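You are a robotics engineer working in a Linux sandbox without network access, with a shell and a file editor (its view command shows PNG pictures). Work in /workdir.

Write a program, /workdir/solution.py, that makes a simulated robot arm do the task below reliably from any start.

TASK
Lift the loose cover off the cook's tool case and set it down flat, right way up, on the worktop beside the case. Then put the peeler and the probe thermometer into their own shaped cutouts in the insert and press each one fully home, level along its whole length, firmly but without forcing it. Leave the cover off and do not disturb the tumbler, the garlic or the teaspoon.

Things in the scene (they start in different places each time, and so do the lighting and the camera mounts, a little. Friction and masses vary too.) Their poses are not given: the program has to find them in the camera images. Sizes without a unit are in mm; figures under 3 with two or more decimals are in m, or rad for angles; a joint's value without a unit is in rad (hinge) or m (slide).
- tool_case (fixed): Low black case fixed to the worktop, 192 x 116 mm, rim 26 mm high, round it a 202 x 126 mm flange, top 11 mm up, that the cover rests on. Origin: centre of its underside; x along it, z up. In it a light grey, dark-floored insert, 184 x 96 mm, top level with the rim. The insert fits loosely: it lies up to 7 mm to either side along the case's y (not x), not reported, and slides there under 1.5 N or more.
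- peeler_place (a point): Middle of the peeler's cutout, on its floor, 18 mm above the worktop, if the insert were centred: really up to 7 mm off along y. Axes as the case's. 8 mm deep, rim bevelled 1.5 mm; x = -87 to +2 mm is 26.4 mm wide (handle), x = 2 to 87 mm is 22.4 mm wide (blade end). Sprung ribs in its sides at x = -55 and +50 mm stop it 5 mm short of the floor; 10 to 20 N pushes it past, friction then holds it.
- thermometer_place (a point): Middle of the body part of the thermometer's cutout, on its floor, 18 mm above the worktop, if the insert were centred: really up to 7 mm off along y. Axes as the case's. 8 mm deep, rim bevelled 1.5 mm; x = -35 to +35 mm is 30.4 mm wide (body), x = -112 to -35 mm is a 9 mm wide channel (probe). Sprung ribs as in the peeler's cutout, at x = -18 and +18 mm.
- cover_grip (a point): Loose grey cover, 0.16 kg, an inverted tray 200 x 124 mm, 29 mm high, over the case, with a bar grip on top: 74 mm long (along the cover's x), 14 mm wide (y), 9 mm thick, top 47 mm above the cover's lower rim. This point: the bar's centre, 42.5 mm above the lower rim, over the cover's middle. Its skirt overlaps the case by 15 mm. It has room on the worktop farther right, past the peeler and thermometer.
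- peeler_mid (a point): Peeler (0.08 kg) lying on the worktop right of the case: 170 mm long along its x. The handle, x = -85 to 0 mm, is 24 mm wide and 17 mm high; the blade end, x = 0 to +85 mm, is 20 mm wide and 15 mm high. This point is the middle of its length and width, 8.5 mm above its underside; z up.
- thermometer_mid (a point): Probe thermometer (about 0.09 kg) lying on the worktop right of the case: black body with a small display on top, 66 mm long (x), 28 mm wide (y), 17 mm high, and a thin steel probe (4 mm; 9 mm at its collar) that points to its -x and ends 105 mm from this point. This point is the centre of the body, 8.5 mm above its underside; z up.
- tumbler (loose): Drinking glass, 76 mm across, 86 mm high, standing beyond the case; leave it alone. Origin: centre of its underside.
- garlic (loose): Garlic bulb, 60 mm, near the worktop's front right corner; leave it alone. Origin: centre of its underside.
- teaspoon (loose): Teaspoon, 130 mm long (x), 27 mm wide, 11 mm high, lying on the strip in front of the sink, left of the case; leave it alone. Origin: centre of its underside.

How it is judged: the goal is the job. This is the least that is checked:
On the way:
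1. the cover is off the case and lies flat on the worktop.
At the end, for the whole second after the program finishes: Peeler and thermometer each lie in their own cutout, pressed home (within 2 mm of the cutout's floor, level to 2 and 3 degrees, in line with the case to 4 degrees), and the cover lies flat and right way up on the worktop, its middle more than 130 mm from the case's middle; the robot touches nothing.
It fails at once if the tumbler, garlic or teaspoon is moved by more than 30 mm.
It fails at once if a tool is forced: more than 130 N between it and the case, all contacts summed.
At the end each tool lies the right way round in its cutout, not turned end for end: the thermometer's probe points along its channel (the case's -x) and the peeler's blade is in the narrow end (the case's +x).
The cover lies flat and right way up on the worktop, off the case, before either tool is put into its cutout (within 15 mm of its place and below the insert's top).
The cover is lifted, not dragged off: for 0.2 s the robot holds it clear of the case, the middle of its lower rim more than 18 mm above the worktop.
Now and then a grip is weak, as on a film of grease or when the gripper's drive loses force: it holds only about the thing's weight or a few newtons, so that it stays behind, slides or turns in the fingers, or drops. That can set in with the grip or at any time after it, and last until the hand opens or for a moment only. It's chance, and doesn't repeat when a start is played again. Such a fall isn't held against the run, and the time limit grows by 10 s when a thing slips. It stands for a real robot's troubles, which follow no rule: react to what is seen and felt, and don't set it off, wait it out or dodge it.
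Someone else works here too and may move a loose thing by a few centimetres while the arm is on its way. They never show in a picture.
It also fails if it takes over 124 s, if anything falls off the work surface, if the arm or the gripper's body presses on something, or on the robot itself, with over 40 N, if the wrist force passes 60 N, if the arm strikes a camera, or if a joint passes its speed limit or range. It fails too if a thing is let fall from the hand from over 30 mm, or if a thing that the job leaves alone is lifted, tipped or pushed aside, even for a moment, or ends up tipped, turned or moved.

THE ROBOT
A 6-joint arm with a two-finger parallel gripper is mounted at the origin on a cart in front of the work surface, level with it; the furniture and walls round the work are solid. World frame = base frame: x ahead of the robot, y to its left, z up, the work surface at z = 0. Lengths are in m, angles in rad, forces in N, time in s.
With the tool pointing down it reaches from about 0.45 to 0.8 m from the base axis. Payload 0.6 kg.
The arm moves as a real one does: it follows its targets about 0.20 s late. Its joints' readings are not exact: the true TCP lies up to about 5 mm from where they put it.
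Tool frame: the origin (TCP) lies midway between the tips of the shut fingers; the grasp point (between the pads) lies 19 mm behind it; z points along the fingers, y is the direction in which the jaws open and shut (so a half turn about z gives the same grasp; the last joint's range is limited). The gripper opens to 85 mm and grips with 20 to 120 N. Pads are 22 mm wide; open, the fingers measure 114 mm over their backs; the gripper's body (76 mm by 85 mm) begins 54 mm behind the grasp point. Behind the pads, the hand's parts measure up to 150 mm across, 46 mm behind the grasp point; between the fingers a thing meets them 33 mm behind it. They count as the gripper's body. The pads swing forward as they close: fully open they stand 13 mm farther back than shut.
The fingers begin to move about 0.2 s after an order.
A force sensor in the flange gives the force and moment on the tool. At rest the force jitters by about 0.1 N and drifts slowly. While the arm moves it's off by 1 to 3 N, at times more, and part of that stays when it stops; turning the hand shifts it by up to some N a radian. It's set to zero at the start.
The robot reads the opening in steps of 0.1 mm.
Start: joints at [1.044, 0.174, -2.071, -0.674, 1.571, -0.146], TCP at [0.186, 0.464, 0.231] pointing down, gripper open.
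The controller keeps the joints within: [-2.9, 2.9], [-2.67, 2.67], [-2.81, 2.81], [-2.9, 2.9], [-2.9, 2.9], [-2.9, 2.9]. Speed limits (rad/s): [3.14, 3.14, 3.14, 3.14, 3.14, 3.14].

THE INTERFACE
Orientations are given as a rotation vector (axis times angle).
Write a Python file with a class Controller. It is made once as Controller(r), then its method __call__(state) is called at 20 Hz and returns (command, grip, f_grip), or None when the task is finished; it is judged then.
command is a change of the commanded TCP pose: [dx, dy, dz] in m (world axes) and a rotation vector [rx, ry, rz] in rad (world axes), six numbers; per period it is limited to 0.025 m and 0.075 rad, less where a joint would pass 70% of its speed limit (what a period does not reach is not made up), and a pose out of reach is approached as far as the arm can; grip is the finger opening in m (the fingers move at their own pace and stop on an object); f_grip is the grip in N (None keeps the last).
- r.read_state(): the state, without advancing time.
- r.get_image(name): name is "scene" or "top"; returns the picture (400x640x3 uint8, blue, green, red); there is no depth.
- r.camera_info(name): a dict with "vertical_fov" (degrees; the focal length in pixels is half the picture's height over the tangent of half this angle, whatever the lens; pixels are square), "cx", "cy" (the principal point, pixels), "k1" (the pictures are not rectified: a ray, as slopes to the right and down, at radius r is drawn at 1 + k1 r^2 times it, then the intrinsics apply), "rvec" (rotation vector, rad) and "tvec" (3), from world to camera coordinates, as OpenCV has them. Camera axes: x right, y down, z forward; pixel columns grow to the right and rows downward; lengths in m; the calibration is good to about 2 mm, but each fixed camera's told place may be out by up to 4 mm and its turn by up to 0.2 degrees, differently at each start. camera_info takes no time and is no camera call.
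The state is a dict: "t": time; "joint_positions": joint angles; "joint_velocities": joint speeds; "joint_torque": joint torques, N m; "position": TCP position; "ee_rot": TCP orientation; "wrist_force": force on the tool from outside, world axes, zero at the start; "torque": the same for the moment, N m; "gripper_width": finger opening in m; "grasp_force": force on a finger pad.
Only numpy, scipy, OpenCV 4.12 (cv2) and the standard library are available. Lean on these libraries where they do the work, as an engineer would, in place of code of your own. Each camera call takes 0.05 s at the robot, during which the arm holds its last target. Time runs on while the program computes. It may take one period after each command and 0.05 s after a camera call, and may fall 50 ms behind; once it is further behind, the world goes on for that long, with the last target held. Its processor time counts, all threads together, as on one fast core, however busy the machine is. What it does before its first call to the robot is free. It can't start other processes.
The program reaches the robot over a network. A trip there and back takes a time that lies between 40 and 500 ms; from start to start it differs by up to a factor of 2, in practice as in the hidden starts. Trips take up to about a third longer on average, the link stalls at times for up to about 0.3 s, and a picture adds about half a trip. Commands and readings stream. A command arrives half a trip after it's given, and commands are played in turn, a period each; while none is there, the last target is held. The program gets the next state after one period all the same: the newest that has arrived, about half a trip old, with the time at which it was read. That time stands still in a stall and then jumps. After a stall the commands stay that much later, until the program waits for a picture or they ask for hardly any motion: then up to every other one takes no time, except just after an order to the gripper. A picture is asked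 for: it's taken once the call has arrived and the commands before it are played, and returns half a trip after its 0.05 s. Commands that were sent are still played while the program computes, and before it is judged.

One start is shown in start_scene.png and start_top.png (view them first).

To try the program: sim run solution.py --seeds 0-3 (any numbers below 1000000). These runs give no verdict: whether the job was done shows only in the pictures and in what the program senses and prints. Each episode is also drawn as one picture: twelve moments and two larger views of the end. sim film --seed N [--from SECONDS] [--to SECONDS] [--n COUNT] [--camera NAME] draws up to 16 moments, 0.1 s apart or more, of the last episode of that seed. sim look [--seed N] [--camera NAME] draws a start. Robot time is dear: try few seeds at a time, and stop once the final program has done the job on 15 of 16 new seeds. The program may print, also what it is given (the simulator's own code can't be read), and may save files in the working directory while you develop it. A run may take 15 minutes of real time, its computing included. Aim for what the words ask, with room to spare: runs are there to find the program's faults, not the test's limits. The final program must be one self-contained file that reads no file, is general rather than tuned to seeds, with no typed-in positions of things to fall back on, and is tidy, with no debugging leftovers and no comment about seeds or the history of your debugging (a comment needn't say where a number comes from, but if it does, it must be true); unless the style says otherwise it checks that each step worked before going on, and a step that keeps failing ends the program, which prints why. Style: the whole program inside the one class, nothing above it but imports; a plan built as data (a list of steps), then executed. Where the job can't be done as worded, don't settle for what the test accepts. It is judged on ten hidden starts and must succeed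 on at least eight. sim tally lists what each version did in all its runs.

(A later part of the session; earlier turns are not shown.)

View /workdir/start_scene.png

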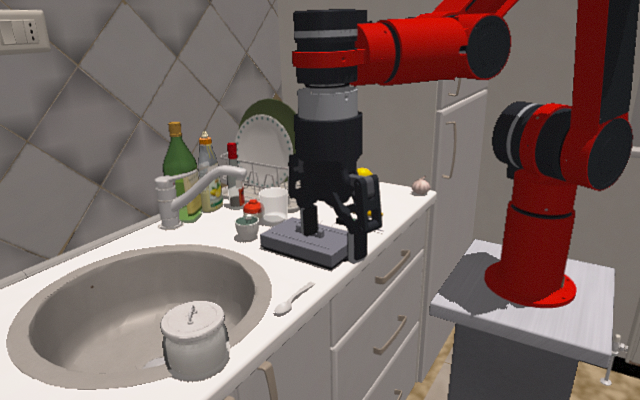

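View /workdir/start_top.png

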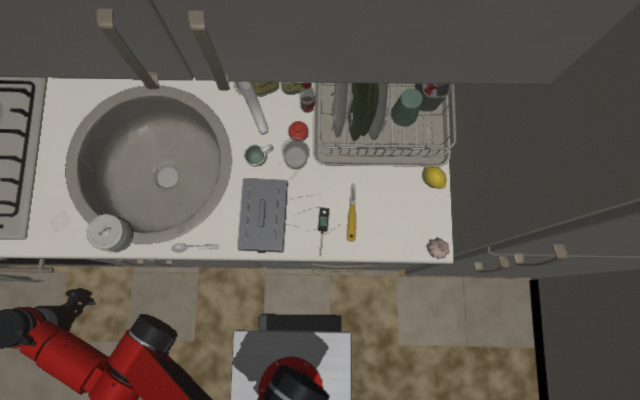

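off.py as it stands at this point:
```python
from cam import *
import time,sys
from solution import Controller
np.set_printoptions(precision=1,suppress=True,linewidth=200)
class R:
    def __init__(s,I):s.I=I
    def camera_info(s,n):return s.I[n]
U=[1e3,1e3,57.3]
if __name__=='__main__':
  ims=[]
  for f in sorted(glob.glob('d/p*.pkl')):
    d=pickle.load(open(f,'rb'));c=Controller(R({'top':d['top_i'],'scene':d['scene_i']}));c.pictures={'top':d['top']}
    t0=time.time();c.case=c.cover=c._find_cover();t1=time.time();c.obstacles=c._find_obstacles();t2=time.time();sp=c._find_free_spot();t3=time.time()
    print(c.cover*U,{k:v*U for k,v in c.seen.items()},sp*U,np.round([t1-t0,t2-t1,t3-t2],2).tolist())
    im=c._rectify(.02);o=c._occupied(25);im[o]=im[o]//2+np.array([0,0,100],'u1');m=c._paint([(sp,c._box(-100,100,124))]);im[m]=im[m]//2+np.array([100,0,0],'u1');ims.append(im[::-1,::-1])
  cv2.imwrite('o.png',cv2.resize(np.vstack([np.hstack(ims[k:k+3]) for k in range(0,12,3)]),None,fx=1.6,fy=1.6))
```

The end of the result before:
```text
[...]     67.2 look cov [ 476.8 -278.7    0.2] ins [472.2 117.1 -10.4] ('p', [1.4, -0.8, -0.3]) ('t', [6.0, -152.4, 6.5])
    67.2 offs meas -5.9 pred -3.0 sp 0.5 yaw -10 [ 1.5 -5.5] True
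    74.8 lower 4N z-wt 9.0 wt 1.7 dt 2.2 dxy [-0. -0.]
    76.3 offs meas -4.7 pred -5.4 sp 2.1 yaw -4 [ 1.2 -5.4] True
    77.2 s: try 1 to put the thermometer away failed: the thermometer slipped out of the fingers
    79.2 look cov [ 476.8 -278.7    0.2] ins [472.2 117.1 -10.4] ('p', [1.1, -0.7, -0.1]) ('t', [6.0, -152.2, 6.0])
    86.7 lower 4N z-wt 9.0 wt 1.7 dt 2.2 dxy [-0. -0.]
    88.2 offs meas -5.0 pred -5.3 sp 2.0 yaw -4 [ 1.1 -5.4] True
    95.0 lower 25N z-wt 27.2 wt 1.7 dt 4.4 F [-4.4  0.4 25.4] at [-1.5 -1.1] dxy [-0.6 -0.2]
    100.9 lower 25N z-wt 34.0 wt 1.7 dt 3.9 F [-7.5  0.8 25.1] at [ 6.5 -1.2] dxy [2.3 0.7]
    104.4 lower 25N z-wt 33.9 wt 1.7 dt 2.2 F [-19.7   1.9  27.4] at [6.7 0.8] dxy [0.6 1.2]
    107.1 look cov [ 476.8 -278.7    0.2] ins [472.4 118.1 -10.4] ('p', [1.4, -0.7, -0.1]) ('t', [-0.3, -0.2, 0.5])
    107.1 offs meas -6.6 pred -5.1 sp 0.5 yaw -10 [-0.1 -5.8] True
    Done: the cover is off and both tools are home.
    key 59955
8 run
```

```bash
cd /workdir; python3 - <<'E'
from off import *
np.set_printoptions(precision=2)
for k in (43348,57525,59955,21482):
    log,pics,I,ev=pickle.load(open(f'd/r{k}.pkl','rb'));print(k)
    L=[l for l in log if l[0]['t']<9.3 and .016<l[0]['gripper_width']<.029 and l[3]=='close']
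    for l in L[:14]: print(round(l[0]['t'],2),round(l[0]['gripper_width']*1e3,1),round(l[0]['grasp_force'],3),l[0]['wrist_force']-L[0][0]['wrist_force'],l[0]['torque']-L[0][0]['torque'],l[0]['position']*1e3)
log,pics,I,ev=pickle.load(open(f'd/r34718.pkl','rb'));tp=[p for p in pics if p[1]=='top']
c=Controller(R(I));T=[]
for p in tp[:4]:
    c.pictures={'top':p[2]};im=c._rectify(.015);T.append(np.hstack([im[::-1,::-1],np.dstack([c._yellow(im)*255,c._green(im)*255,c._yellow(im)*255])[::-1,::-1].astype('u1')]))
cv2.imwrite('o.png',cv2.resize(np.vstack(T),None,fx=2,fy=2))
E
```

View /workdir/o.png

```text
43348
7.66 28.1 0.0 [0. 0. 0.] [0. 0. 0.] [450.85  92.37  44.99]
7.71 27.1 0.0 [ 0.38 -0.   -0.07] [-0.02  0.01  0.  ] [450.86  92.38  45.  ]
7.77 26.1 0.0 [ 0.33  0.11 -0.04] [-0.01  0.01 -0.  ] [450.85  92.37  44.99]
7.8 25.3 0.0 [ 0.14  0.17 -0.14] [-0.02 -0.   -0.  ] [450.85  92.38  45.  ]
7.88 24.0 0.0 [ 0.22 -0.08  0.1 ] [-0.02  0.02 -0.  ] [450.86  92.38  45.  ]
7.92 23.1 0.0 [ 0.23  0.04 -0.24] [-0.01  0.01  0.01] [450.86  92.37  45.  ]
7.96 22.2 0.0 [ 0.23 -0.04 -0.44] [-0.01  0.02 -0.  ] [450.85  92.38  45.  ]
8.0 21.3 0.0 [0.06 0.03 0.12] [ 0.    0.01 -0.01] [450.86  92.38  45.  ]
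8.07 20.0 0.0 [ 0.29 -0.01 -0.28] [-0.01  0.01  0.  ] [450.85  92.38  45.  ]
8.12 19.2 0.0 [ 0.09 -0.01  0.03] [-0.01  0.01 -0.  ] [450.85  92.37  45.  ]
8.17 18.0 0.127 [ 0.5   0.58 -0.17] [ 0.06 -0.01 -0.  ] [450.86  92.44  45.  ]
8.22 17.0 0.184 [ 0.53  0.64 -0.21] [ 0.09 -0.03 -0.  ] [450.88  92.6   45.03]
8.26 16.2 0.039 [ 0.17  0.64 -0.06] [0.07 0.   0.  ] [450.89  92.6   45.03]
57525
7.26 29.0 0.0 [0. 0. 0.] [0. 0. 0.] [461.04 118.1   45.  ]
7.32 27.5 0.0 [-0.07  0.33  0.2 ] [ 0.   -0.    0.01] [461.04 118.1   45.  ]
7.37 26.6 0.0 [-0.11  0.13  0.05] [ 0.   -0.01  0.01] [461.04 118.1   45.  ]
7.42 25.6 0.0 [ 0.13 -0.01  0.07] [-0.   -0.01  0.02] [461.04 118.1   45.  ]
7.46 25.0 0.0 [-0.04  0.32  0.25] [ 0.   -0.01  0.01] [461.04 118.1   45.  ]
7.52 23.6 0.0 [ 0.   -0.06  0.39] [0.   0.01 0.01] [461.04 118.1   45.  ]
7.57 22.6 0.0 [ 0.14 -0.03  0.2 ] [ 0. -0.  0.] [461.04 118.1   45.  ]
7.62 21.6 0.0 [-0.1   0.16  0.16] [-0.01  0.    0.01] [461.04 118.1   45.  ]
7.66 21.0 0.0 [0.14 0.   0.31] [ 0.01 -0.01  0.  ] [461.04 118.1   45.  ]
7.72 19.6 0.0 [-0.05  0.2   0.31] [-0.01  0.01  0.  ] [461.04 118.1   45.  ]
7.77 18.6 0.103 [ 0.22 -1.93  0.2 ] [-0.2   0.    0.02] [461.06 117.86  45.01]
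7.82 17.6 0.115 [ 0.25 -1.76  0.3 ] [-0.24  0.    0.02] [461.1  117.87  45.02]
7.87 16.6 0.079 [ 0.4  -1.55  0.1 ] [-0.2  0.   0. ] [461.08 117.95  45.02]
59955
7.68 28.5 0.0 [0. 0. 0.] [0. 0. 0.] [470.98 113.15  45.  ]
7.74 27.3 0.0 [-0.02 -0.35 -0.07] [0.01 0.01 0.  ] [470.98 113.15  45.  ]
7.78 27.0 0.0 [ 0.08 -0.2   0.05] [ 0.01 -0.01  0.  ] [470.98 113.14  45.  ]
7.85 25.1 0.0 [ 0.   -0.04  0.06] [ 0.    0.01 -0.01] [470.98 113.15  45.  ]
7.9 24.1 0.0 [-0.04 -0.16 -0.03] [ 0. -0. -0.] [470.98 113.15  45.  ]
7.94 23.3 0.0 [-0.39 -0.03 -0.04] [ 0.01  0.   -0.  ] [470.98 113.15  45.  ]
7.97 23.0 0.0 [-0.36  0.04 -0.16] [ 0.01 -0.01 -0.  ] [470.98 113.15  45.  ]
8.05 21.2 0.032 [-0.31 -0.23  0.01] [-0.03  0.01 -0.01] [470.99 113.05  45.  ]
8.1 20.2 0.037 [ 0.05 -0.22  0.05] [-0.01  0.02  0.  ] [470.99 113.1   45.01]
8.14 19.3 0.032 [ 0.03 -0.7  -0.  ] [-0.04 -0.   -0.01] [470.99 113.1   45.  ]
8.19 18.3 0.949 [-0.56 -2.39  1.05] [-0.39  0.13 -0.02] [470.98 112.77  44.99]
8.25 17.2 1.732 [-1.8  -3.96  2.34] [-0.7   0.37 -0.04] [470.97 112.22  45.  ]
8.29 16.3 2.909 [-2.35 -4.39  3.74] [-1.04  0.46 -0.04] [470.94 111.82  44.99]
8.32 16.0 2.408 [-2.68 -4.15  3.59] [-0.89  0.56 -0.05] [470.92 111.66  45.  ]
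21482
7.86 28.1 0.0 [0. 0. 0.] [0. 0. 0.] [477.66 111.96  45.  ]
7.9 27.1 0.0 [ 0.29 -0.16  0.11] [ 0.01  0.01 -0.03] [477.66 111.96  45.  ]
7.95 26.1 0.0 [ 0.39 -0.08 -0.11] [ 0.01  0.02 -0.02] [477.66 111.96  45.  ]
8.0 25.1 0.0 [ 0.28 -0.25  0.  ] [ 0.01  0.01 -0.  ] [477.66 111.96  45.  ]
8.06 24.1 0.0 [ 0.12 -0.26  0.02] [ 0.01  0.02 -0.01] [477.66 111.96  45.  ]
8.11 23.1 0.0 [ 0.16 -0.1  -0.08] [ 0.02  0.01 -0.01] [477.66 111.96  45.  ]
8.15 22.2 0.0 [0.1  0.06 0.1 ] [ 0.01  0.02 -0.01] [477.66 111.96  45.  ]
8.2 21.2 0.0 [ 0.08 -0.38  0.01] [ 0.02  0.01 -0.02] [477.66 111.96  45.  ]
8.26 20.2 0.0 [ 0.07 -0.06 -0.02] [ 0.01  0.01 -0.  ] [477.66 111.96  45.  ]
8.31 19.2 0.0 [ 0.34 -0.22  0.18] [ 0.01  0.02 -0.02] [477.66 111.96  45.  ]
8.35 18.2 0.0 [ 0.09 -0.27  0.05] [ 0.02  0.01 -0.  ] [477.66 111.96  45.  ]
8.41 17.0 0.077 [0.33 0.01 0.  ] [-0.01  0.01 -0.02] [477.66 111.96  45.  ]
8.44 16.3 0.129 [ 0.64 -0.69  0.17] [-0.07  0.01 -0.02] [477.66 111.87  45.  ]
```

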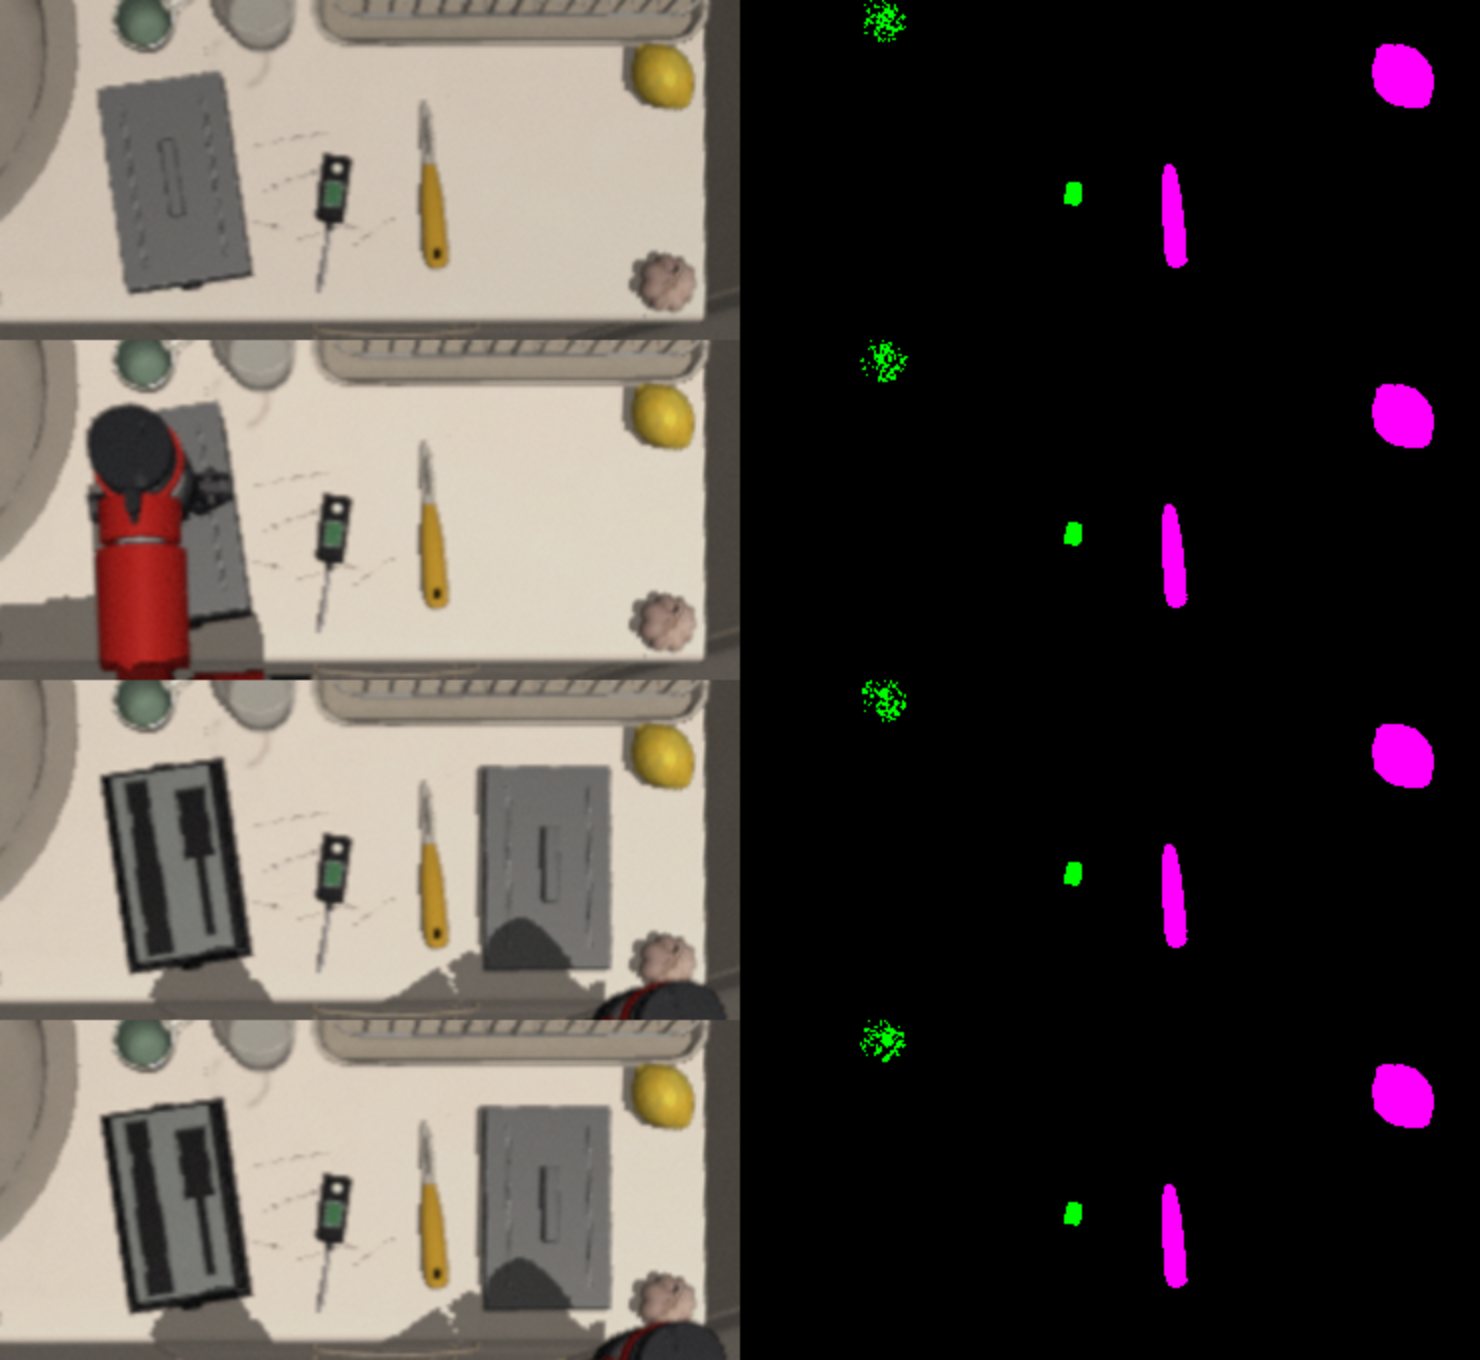

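```bash
cd /workdir; python3 - <<'E'
from off import *
log,pics,I,ev=pickle.load(open(f'd/r34718.pkl','rb'));tp=[p for p in pics if p[1]=='top']
class C(Controller):
    def _fit(s,g,*a,**k):
        o=super()._fit(g,*a,**k);print('  fit',g[0]*U,len(g),o[0]*U,round(o[1],2));return o
c=C(R(I));c.pictures={'top':tp[0][2]};c.case=c.cover=c._find_cover();c._find_tools();print(c.seen)
E
```

```text
  fit [476.  92.   9.] 1 [473.6  91.8   8.4] 0.04
  fit [ 402.8 -167.2 -175.5] 2 [ 475.4 -160.5    5.5] 0.56
  fit [ 475.4 -160.5    5.5] 1 [ 476.  -160.8    5.6] 0.05
  fit [459.7 -63.7 171.5] 60 [470.6 -65.1 351.7] 0.32
  fit [470.6 -65.1 351.7] 1 [470.3 -65.4 351.7] 0.03
  fit [635.3 128.  115.4] 60 [638.8 124.4 421.2] 0.56
  fit [638.8 124.4 421.2] 1 [630.6 130.2 422.1] 0.22
{'peeler': array([ 0.5, -0.2,  0.1]), 'thermometer': array([ 0.5, -0.1, -0.1])}
```

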